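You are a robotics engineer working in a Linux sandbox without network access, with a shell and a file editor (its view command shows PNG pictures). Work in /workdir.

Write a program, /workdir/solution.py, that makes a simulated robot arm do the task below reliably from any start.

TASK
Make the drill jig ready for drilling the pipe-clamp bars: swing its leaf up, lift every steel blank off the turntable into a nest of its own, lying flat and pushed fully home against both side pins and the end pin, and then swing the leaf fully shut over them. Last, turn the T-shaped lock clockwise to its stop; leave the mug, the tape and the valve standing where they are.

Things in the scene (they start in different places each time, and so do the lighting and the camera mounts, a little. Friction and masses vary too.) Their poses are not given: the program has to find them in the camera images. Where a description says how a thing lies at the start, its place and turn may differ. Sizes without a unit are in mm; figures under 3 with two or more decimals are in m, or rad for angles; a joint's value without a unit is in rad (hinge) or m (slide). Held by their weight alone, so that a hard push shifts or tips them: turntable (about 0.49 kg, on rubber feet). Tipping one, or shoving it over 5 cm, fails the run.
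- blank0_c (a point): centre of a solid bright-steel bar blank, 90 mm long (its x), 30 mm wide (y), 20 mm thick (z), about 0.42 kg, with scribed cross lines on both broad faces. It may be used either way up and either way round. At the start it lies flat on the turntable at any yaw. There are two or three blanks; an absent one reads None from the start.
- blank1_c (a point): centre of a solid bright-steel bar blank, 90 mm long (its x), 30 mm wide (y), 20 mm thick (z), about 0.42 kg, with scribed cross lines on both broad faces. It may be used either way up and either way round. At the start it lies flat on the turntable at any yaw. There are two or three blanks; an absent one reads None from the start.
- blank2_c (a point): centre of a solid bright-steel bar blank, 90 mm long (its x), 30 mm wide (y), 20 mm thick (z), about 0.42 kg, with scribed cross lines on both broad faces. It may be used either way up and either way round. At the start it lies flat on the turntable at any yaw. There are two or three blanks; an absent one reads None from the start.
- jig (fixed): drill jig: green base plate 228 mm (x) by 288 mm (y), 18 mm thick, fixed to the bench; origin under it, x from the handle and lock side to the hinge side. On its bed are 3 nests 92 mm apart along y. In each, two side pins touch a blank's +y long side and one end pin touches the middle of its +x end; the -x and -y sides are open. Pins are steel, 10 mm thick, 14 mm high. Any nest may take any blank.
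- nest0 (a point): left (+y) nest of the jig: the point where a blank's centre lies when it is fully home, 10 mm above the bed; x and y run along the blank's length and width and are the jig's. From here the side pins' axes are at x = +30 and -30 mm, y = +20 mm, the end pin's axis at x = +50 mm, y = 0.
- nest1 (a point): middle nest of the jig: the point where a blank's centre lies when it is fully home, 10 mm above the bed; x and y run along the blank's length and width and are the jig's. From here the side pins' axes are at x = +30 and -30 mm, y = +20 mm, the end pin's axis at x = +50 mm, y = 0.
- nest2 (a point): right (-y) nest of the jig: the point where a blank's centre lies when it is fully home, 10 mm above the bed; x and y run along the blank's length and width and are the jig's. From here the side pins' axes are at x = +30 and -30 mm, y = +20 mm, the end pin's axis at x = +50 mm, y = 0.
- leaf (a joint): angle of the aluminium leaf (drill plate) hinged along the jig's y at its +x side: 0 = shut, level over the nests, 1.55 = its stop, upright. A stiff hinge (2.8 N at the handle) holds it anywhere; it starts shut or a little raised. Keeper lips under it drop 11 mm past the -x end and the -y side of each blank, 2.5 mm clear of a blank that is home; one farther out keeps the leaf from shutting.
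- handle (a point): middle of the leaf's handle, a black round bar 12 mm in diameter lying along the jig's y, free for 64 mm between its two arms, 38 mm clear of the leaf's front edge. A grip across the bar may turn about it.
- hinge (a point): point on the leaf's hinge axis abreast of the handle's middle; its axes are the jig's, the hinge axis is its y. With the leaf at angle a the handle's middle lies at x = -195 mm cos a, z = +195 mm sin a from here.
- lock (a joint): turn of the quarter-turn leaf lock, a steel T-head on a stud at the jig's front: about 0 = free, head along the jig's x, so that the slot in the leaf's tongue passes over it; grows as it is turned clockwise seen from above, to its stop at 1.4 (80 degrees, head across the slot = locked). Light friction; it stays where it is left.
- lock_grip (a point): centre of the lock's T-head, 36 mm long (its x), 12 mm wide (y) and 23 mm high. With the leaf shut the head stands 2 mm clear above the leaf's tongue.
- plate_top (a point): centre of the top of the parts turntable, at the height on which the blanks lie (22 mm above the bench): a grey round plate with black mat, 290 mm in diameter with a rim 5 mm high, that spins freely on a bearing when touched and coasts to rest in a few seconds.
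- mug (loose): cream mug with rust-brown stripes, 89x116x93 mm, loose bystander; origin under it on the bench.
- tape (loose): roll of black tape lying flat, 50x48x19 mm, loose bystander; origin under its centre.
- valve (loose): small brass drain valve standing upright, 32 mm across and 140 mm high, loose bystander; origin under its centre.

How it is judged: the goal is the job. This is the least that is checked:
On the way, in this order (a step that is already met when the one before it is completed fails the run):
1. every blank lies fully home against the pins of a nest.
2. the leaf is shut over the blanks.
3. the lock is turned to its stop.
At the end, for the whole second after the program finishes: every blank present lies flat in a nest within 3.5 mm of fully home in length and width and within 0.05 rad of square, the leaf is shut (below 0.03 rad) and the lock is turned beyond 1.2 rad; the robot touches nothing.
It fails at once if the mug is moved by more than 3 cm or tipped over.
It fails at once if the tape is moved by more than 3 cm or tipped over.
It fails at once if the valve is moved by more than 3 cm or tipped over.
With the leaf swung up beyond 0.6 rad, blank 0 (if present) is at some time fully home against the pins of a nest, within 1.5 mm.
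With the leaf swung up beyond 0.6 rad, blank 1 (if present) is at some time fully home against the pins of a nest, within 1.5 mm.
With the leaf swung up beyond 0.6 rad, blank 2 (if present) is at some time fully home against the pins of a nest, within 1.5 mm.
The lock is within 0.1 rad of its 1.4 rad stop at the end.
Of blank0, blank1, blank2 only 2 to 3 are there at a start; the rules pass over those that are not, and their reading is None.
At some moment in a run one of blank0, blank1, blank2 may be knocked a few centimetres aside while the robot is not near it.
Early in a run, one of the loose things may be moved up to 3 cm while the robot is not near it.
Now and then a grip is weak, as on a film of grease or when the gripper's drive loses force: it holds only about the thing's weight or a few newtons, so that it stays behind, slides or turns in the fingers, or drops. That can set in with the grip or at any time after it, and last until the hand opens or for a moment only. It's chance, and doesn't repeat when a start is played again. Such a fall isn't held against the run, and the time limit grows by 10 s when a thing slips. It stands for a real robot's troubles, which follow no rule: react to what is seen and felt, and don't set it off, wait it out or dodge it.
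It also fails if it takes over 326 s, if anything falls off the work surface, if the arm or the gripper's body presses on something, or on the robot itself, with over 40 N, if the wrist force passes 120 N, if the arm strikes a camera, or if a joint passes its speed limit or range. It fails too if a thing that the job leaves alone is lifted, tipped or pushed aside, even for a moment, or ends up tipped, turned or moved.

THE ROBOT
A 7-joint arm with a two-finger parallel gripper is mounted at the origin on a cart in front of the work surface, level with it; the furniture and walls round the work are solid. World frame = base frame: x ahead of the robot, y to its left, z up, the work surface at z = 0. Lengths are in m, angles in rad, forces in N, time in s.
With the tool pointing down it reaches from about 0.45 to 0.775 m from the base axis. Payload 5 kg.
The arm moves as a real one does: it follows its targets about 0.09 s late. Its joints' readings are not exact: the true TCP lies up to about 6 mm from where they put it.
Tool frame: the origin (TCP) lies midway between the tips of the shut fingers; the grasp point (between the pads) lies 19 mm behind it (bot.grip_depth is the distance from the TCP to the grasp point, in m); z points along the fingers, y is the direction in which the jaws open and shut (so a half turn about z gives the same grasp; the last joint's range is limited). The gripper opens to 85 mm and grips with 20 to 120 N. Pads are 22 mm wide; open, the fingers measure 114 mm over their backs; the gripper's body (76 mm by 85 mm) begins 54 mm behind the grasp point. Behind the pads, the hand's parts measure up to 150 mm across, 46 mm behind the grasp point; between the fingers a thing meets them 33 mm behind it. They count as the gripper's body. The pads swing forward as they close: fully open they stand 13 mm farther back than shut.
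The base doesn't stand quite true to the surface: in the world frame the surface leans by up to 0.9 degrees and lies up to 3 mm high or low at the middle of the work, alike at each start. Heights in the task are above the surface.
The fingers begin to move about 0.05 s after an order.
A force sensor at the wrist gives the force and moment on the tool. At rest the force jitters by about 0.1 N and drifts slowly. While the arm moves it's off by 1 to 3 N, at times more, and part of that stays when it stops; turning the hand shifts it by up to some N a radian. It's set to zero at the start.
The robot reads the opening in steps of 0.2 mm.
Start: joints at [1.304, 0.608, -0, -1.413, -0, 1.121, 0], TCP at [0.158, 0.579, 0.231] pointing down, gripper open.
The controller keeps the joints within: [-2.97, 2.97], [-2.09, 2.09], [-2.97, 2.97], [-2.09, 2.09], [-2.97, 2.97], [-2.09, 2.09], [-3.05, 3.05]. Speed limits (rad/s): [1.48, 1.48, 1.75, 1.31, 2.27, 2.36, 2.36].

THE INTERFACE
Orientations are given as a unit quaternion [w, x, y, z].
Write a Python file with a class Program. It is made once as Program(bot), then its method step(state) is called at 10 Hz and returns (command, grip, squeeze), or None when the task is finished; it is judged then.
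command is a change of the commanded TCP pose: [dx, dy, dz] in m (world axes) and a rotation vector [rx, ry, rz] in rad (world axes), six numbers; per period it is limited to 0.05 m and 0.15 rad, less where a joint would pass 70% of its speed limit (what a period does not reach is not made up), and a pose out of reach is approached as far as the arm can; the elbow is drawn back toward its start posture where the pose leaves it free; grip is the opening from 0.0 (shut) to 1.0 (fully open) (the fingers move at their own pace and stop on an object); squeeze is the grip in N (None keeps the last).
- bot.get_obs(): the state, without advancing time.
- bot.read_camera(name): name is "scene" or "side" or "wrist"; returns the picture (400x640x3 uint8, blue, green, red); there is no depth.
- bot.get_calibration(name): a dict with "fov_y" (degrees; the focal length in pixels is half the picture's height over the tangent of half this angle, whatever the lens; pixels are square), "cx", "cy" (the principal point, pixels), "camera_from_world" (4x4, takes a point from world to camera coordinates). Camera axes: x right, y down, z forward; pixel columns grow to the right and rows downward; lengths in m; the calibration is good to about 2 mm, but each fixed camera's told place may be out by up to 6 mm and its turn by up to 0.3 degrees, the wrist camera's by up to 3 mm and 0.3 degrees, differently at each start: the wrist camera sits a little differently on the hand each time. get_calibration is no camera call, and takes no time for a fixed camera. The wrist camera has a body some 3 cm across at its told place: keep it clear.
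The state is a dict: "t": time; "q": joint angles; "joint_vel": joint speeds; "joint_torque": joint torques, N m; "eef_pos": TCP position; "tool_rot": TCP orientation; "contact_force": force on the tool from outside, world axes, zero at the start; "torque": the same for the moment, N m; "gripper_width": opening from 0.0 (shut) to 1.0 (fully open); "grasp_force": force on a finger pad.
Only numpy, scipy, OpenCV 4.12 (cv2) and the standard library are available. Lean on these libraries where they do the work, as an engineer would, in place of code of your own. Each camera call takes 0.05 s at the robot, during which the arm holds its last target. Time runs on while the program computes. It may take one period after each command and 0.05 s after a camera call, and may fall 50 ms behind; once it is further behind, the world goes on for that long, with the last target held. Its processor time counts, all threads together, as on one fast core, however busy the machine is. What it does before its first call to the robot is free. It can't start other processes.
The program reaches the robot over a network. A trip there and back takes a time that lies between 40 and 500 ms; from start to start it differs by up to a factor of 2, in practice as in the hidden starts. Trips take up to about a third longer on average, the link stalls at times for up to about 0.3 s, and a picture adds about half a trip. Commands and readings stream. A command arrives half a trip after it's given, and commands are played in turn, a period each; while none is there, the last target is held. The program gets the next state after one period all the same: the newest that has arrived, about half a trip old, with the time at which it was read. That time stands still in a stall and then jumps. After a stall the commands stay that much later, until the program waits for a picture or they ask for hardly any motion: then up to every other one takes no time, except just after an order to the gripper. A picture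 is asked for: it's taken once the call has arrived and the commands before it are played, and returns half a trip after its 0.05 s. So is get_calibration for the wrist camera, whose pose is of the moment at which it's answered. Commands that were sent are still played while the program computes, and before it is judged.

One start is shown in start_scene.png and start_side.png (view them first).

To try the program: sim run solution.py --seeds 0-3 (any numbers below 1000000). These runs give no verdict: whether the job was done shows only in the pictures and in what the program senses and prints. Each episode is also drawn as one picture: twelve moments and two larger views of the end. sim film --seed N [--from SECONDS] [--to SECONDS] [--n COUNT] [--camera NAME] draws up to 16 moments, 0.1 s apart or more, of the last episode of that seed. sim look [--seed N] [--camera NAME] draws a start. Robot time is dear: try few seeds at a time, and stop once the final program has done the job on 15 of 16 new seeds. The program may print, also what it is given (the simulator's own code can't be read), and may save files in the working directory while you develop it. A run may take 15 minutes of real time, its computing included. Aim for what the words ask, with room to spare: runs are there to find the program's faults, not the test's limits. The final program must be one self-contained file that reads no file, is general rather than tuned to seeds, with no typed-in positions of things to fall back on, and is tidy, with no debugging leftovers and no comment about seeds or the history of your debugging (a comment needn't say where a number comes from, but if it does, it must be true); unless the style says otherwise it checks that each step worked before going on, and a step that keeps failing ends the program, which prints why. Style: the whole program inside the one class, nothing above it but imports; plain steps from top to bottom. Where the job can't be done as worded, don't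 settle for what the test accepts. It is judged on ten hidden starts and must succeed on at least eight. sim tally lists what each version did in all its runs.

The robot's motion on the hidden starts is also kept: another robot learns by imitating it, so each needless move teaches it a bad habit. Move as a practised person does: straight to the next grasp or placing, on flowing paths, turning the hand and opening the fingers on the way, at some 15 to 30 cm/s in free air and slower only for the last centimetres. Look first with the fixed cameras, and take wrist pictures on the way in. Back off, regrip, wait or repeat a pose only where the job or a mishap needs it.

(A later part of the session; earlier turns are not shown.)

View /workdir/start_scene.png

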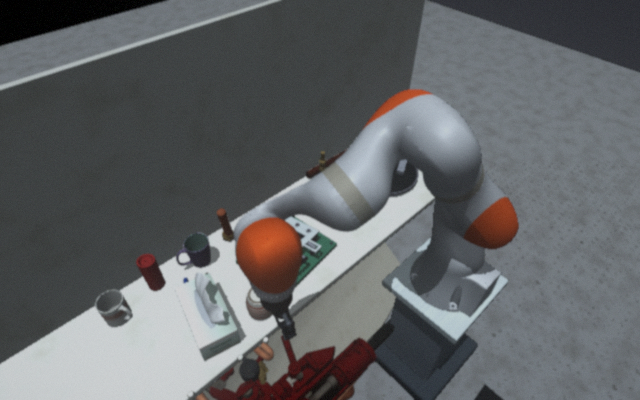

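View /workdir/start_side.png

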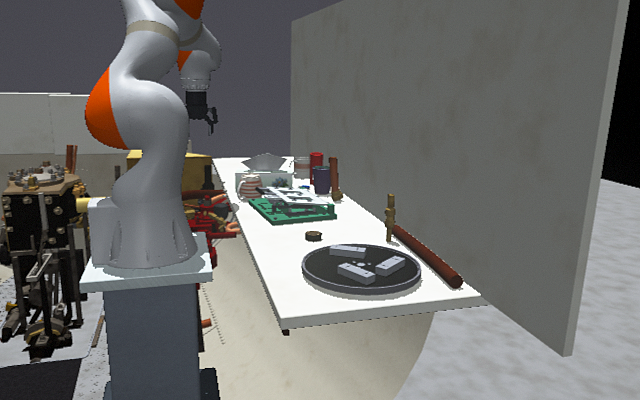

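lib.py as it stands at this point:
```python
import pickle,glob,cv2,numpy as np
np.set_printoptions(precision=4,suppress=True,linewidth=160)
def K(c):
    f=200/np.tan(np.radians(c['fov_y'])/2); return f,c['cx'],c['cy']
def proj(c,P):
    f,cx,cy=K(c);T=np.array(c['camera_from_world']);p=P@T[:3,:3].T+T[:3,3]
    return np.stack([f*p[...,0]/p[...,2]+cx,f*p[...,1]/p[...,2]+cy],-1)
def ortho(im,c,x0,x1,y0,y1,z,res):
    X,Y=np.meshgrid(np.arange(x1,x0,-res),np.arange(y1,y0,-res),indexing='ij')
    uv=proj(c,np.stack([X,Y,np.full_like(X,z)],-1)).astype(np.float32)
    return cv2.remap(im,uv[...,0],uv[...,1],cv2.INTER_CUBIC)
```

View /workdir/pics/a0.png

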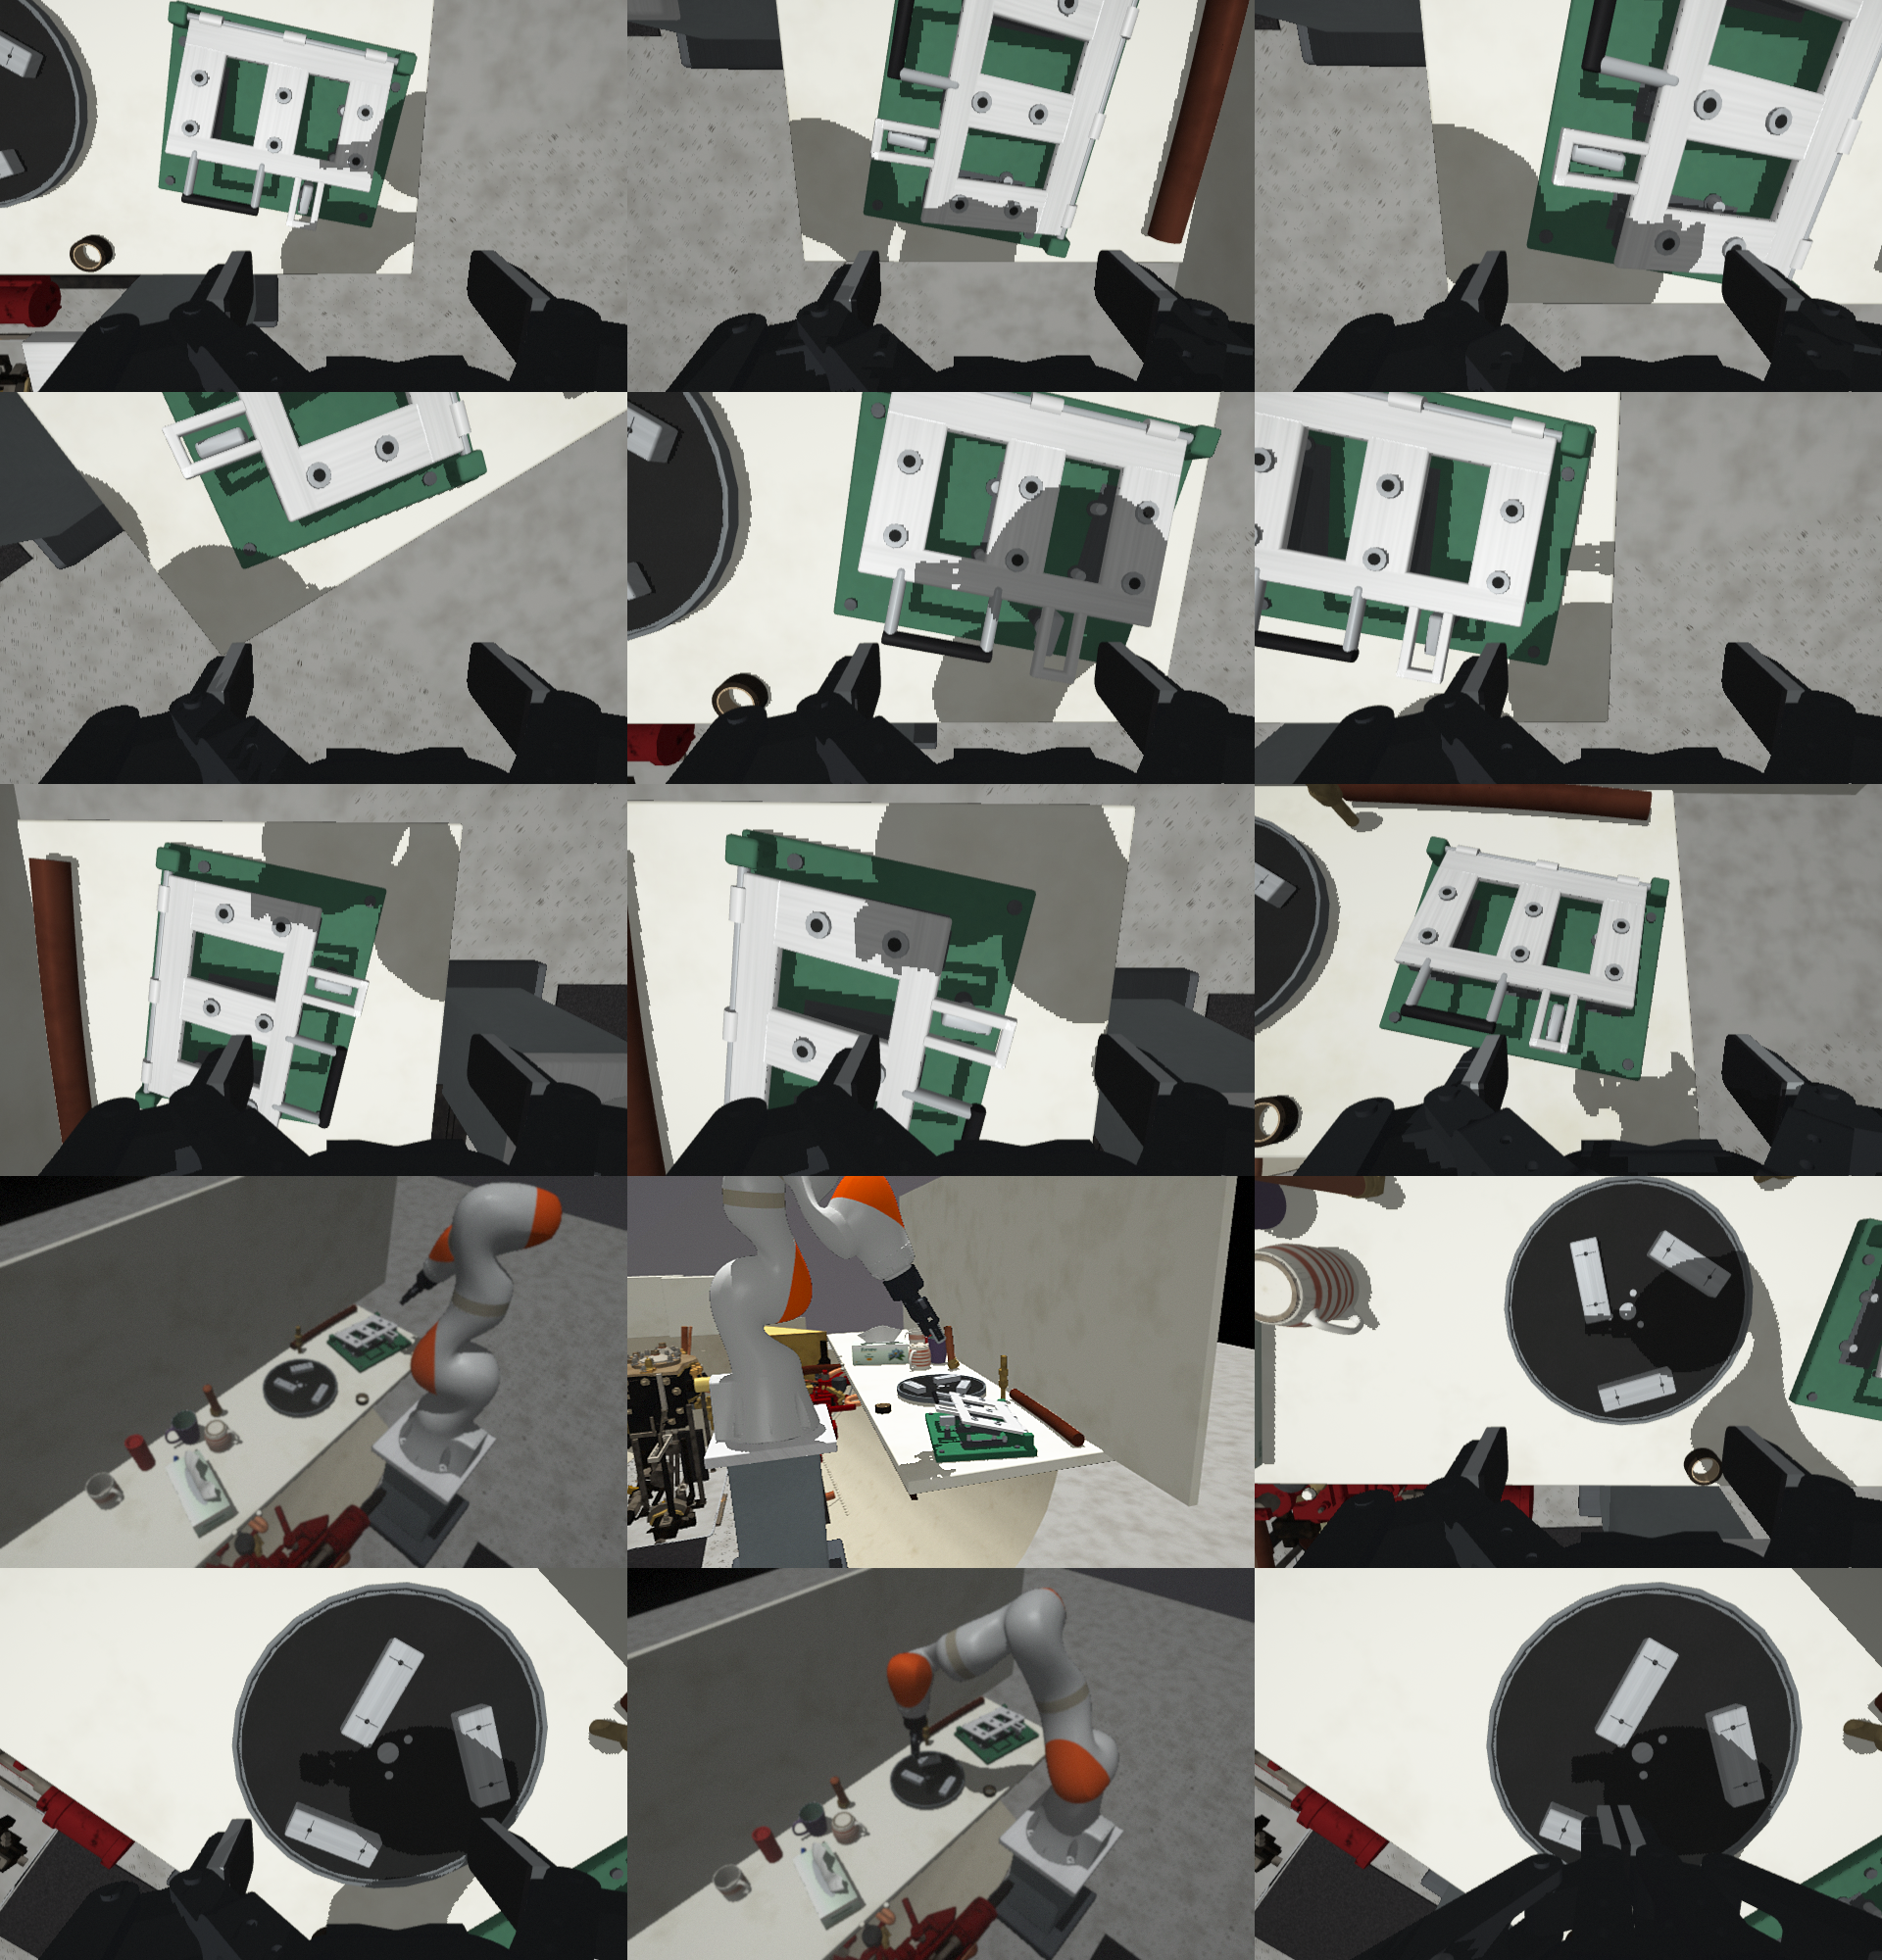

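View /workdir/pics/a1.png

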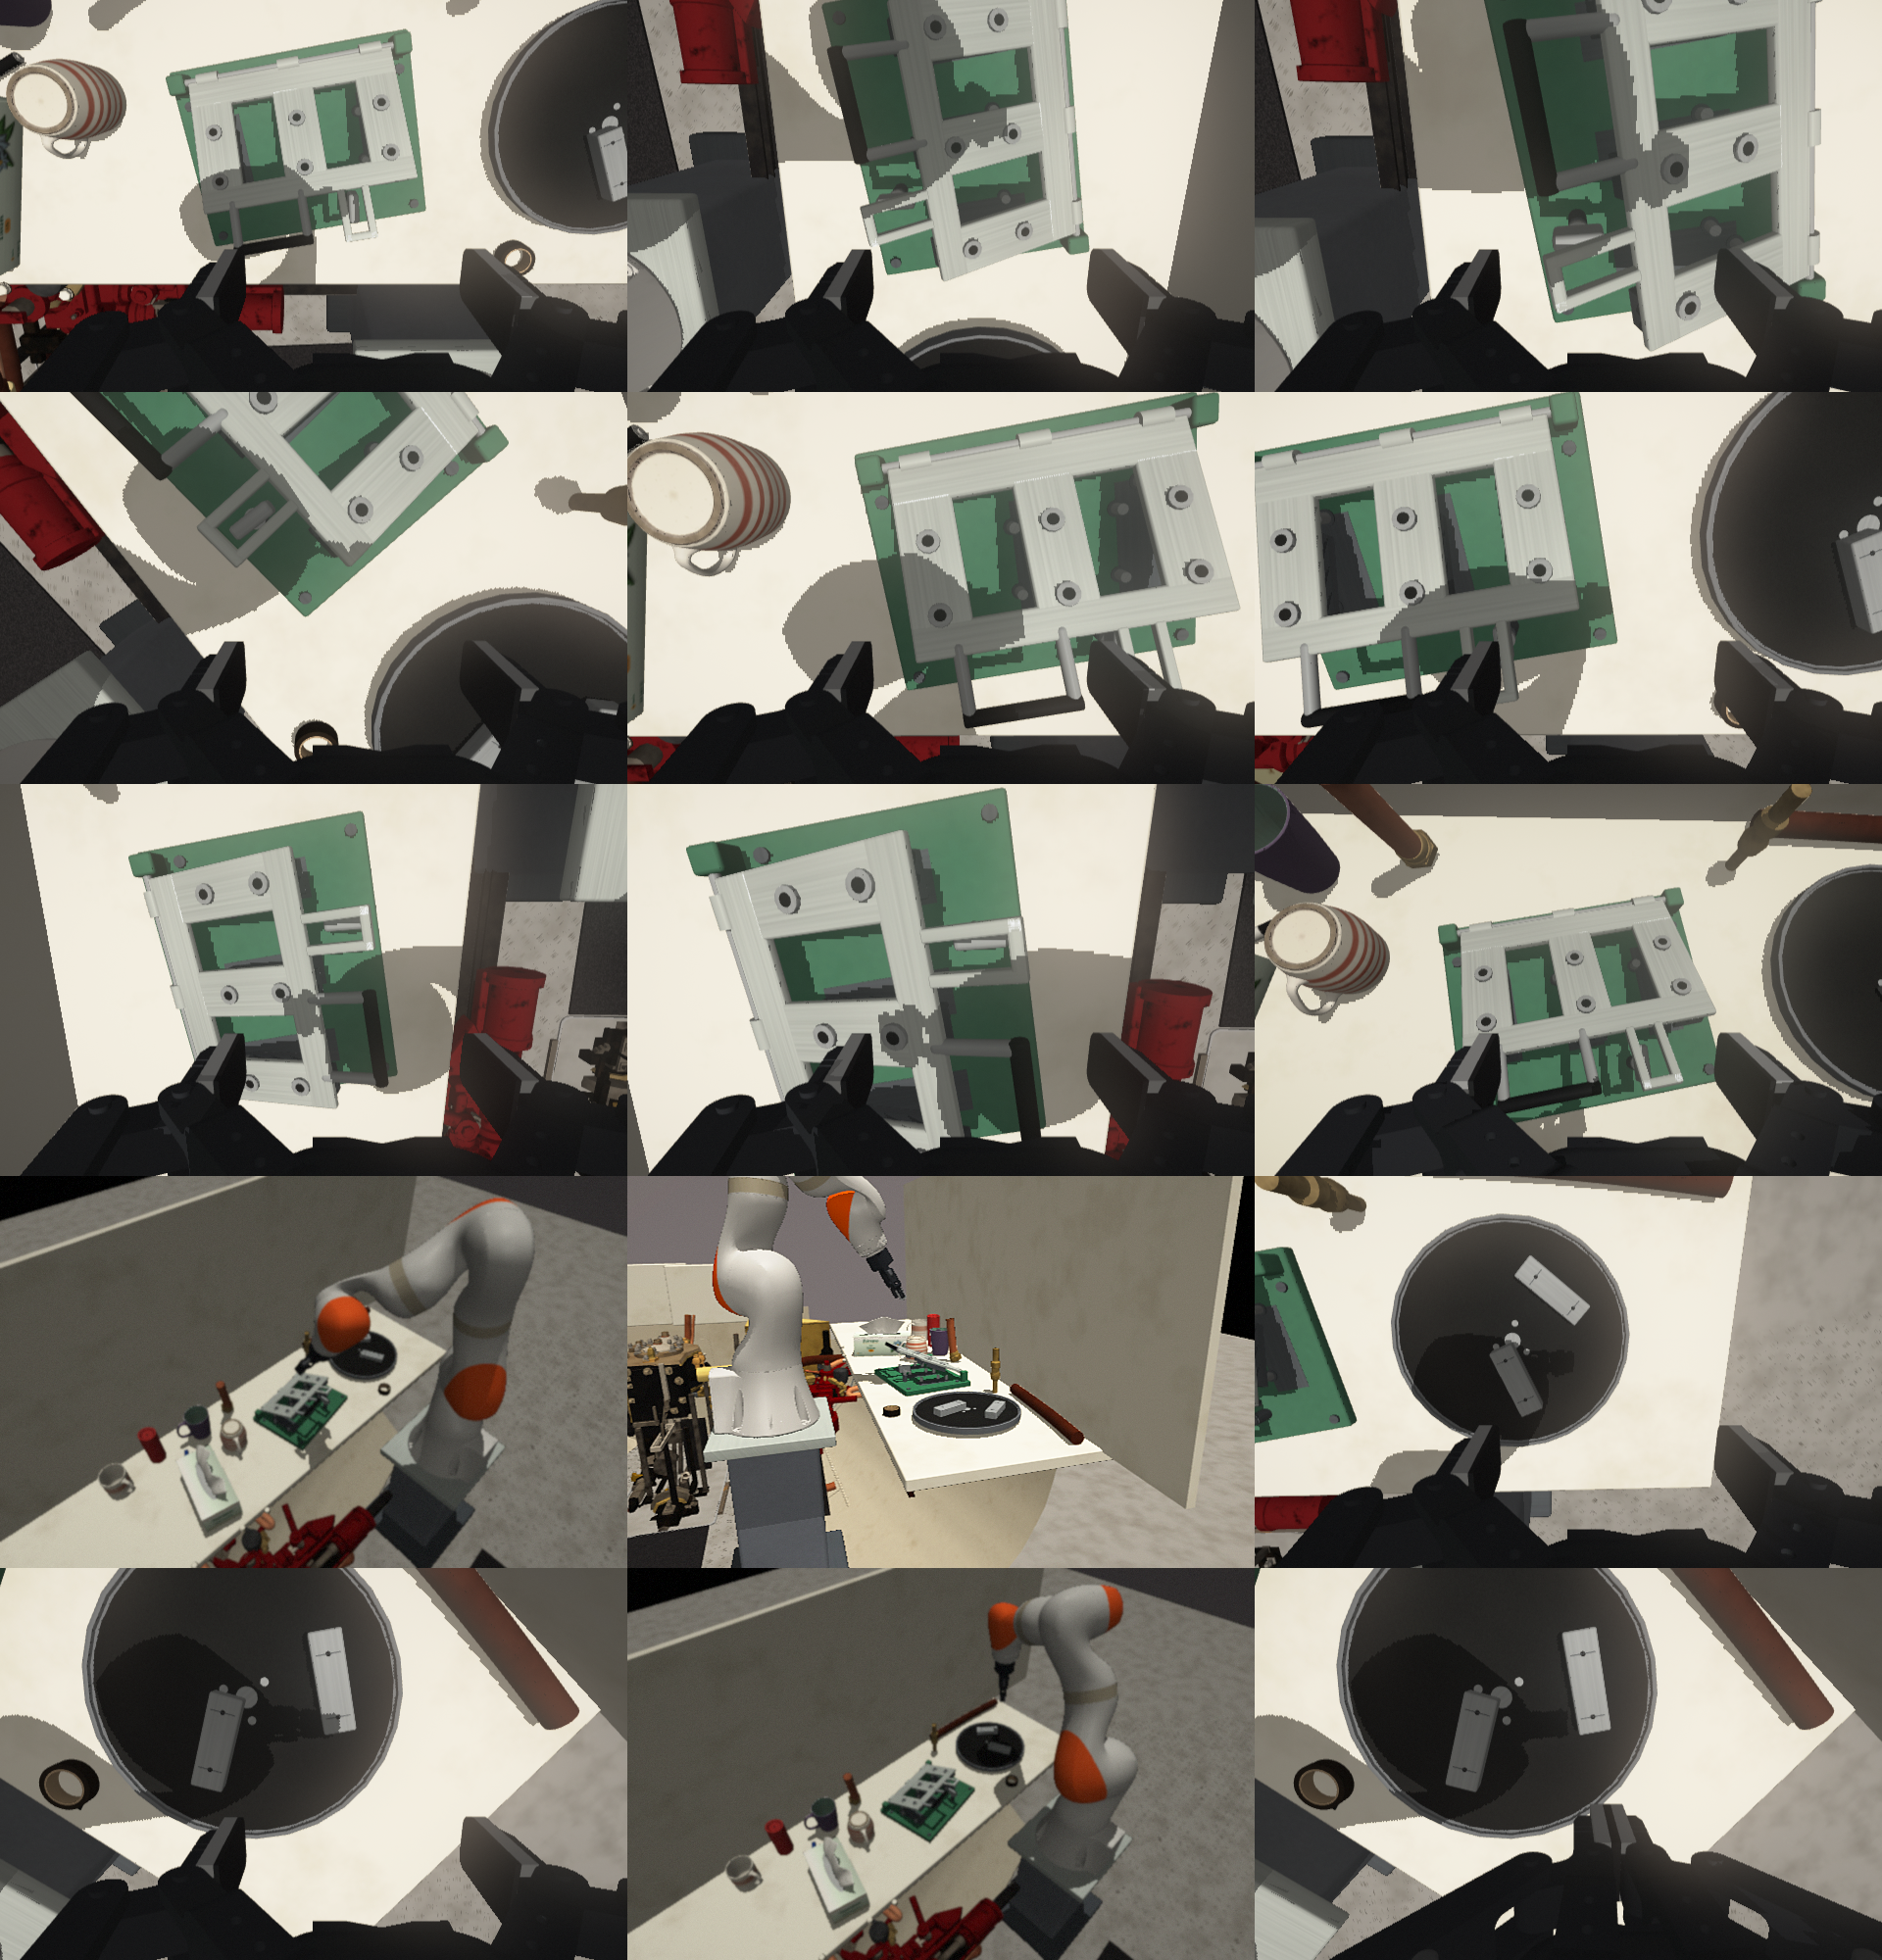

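```bash
cd /workdir; cat > v2.py <<'E'
from lib import *
pics,log=pickle.load(open('d/p1_-304.pkl','rb'))
ims=[cv2.resize(pics[i][1],None,fx=1.5,fy=1.5,interpolation=cv2.INTER_CUBIC) for i in (3,7,10,11)]
cv2.imwrite('pics/a.png',np.vstack([np.hstack(ims[:2]),np.hstack(ims[2:])]))
E
python3 v2.py
```

View /workdir/pics/a.png

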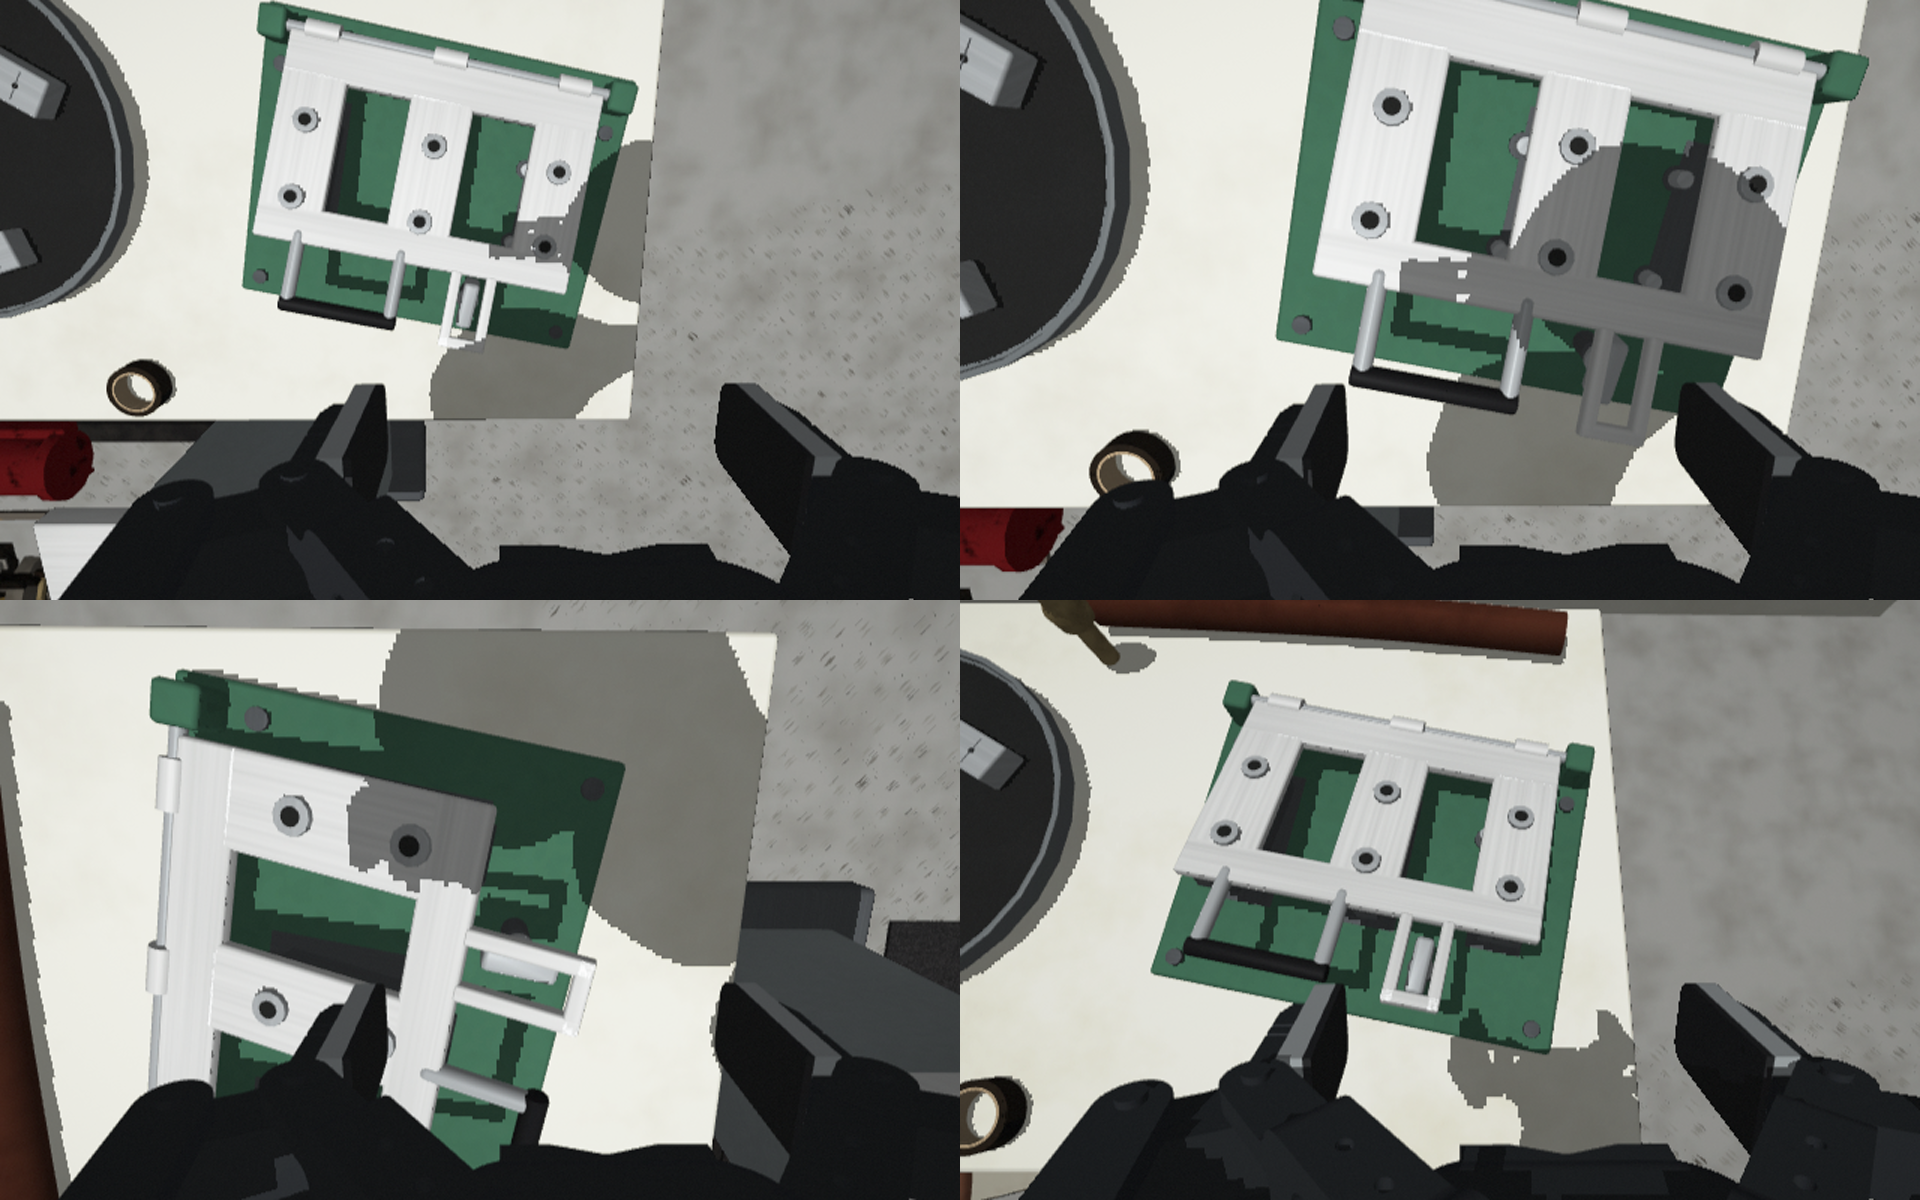

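```bash
cd /workdir; cat > v3.py <<'E'
from lib import *
pics,log=pickle.load(open('d/p1_-304.pkl','rb'))
cs=[pics[i][2] for i in (3,7,10,11)]
F={
'cFL':[(242,288),(1276,339),(1151,972)],
'cFR':[(570,349),(626,765),(1550,1054)],
'cBR':[(178,670)],
'boltFL':[(260,276),(1301,325),(1174,957)],
'boltFR':[(555,332),(592,789),(1531,1029)],
'boltBR':[(605,133),(257,719),(1566,804)],
'boltBL':[(280,62),(1343,28)],
'b0b':[(304,119),(1391,106),(1254,765)],
'b0f':[(290,196),(1369,220),(1224,831)],
'b1b':[(434,146),(1578,146),(268,1008),(1387,791)],
'b1f':[(419,221),(1557,257),(1366,859)],
'b2b':[(559,172),(1757,184),(290,816),(1521,816)],
'b2f':[(545,247),(1736,293),(409,846),(1510,887)],
'k0':[(322,29),(1286,701)],
'k1':[(451,57),(1603,16),(157,967),(1408,724)],
'k2':[(576,85),(1780,57),(168,784),(1532,747)],
'postR':[(624,95),(1847,74),(171,699),(1580,755)],
'postL':[(271,18),(1240,690)],
'hL':[(279,303),(1351,376),(1185,945)],
'hR':[(395,323),(1518,404),(538,1095),(1329,972)],
'lock':[(468,303),(518,968),(1421,962)],
'leafFL':[(253,233),(1312,273),(1174,869)],
'leafFR':[(566,291),(1762,358),(494,805),(1540,940)],
'tongueR':[(484,351),(1644,445),(596,960),(1438,1009)],
'tongueL':[(438,343),(1577,433),(577,1035),(1381,999)],
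'w1FL':[(322,211),(1414,241),(1261,849)],
'w1BL':[(346,86),(1450,57),(1302,744)],
'w2BR':[(535,124),(1718,115),(231,850),(1491,779)],
'w2FR':[(513,248),(1681,293),(416,898),(1473,890)],
'pin2':[(524,170),(1682,179)],
}
out={}
for k,v in F.items():
    if len(v)<2: continue
    A=np.zeros((3,3));b=np.zeros(3);obs=[]
    for x,y in v:
        c=cs[(x>=960)+2*(y>=600)];u=(x%960+.5)/1.5-.5;w=(y%600+.5)/1.5-.5
        f,cx,cy=K(c);T=np.linalg.inv(c['camera_from_world']);d=T[:3,:3]@[(u-cx)/f,(w-cy)/f,1];d/=np.linalg.norm(d)
        M=np.eye(3)-np.outer(d,d);A+=M;b+=M@T[:3,3];obs.append((c,u,w))
    P=np.linalg.solve(A,b);out[k]=(P,max(np.linalg.norm(proj(c,P)-[u,w]) for c,u,w in obs))
ey=out['cFL'][0]-out['cFR'][0];print(ey,np.linalg.norm(ey));ey/=np.linalg.norm(ey)
ex=np.cross(ey,[0,0,1]);ex/=np.linalg.norm(ex);ez=np.cross(ex,ey);o=(out['cFL'][0]+out['cFR'][0])/2+ex*.114-ez*.018
print(o,np.arctan2(ex[1],ex[0]))
for k,(P,e) in out.items(): print(k,np.round(np.array([ex,ey,ez])@(P-o)*1000,1),round(e,1))
E
python3 v3.py
```

```text
[ 0.0542  0.2804 -0.0036] 0.28557502500510923
[ 0.4788 -0.2435  0.0012] -0.19091591590506965
cFL [-114.   142.8   18. ] 1.1
cFR [-114.  -142.8   18. ] 2.4
boltFL [-100.4  128.    20.6] 0.8
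boltFR [-100.5 -127.3   18.2] 2.1
boltBR [  68.1 -128.6   19. ] 2.2
boltBL [ 70.2 124.7  29.2] 1.1
b0b [33.9 89.4 67.3] 1.0
b0f [-19.4  89.4  80.7] 0.7
b1b [33.3 -2.9 67.5] 2.7
b1f [-19.9  -2.8  79.2] 0.9
b2b [ 32.6 -93.9  66. ] 2.4
b2f [-20.3 -93.8  79.7] 2.4
k0 [97.5 91.2 44.9] 0.5
k1 [95.6 -3.1 48.4] 2.2
k2 [ 94.3 -94.3  47.6] 2.2
postR [  94.2 -130.1   47. ] 3.2
postL [ 97.3 125.3  49.8] 0.9
hL [-94.3  84.7  94.7] 1.0
hR [-93.2   0.9  93.6] 1.6
lock [-75.1 -47.8  72.9] 1.9
leafFL [-50.  112.1  82.7] 0.7
leafFR [ -49.9 -116.6   80.6] 0.9
tongueR [-101.7  -65.3   95.2] 0.8
tongueL [-102.3  -31.6   94.6] 1.6
w1FL [-25.9  66.3  76.2] 1.6
w1BL [62.1 66.6 53.7] 1.4
w2BR [ 61.8 -70.5  52.8] 2.3
w2FR [-26.1 -71.2  74.3] 2.2
pin2 [ 28.5 -71.3  31.8] 0.2
```

```bash
cd /workdir; cat > v2.py <<'E'
from lib import *
pics,log=pickle.load(open('d/p1_-304.pkl','rb'))
p2,_=pickle.load(open('d/p1_205.pkl','rb'))
a=ortho(pics[15][1],pics[15][2],0.35,0.7,-0.05,0.3,0.042,0.0004)
b=ortho(p2[15][1],p2[15][2],0.35,0.7,-0.4,-0.05,0.042,0.0004)
cv2.imwrite('pics/a.png',np.hstack([a,b]))
E
python3 v2.py
```

View /workdir/pics/a.png

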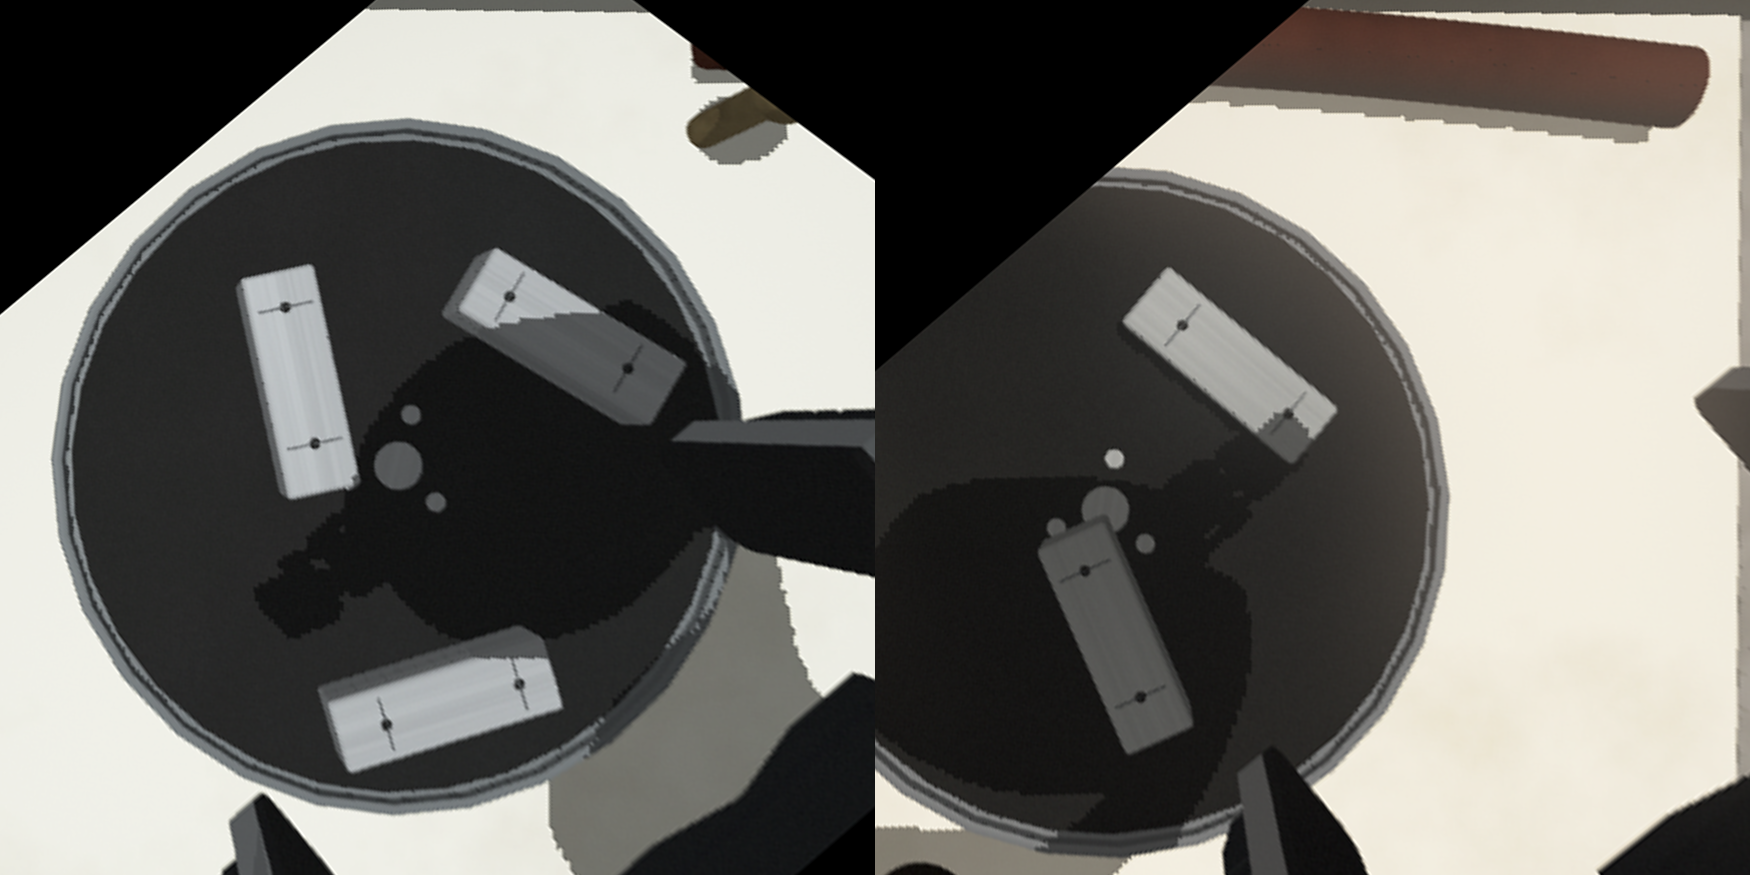

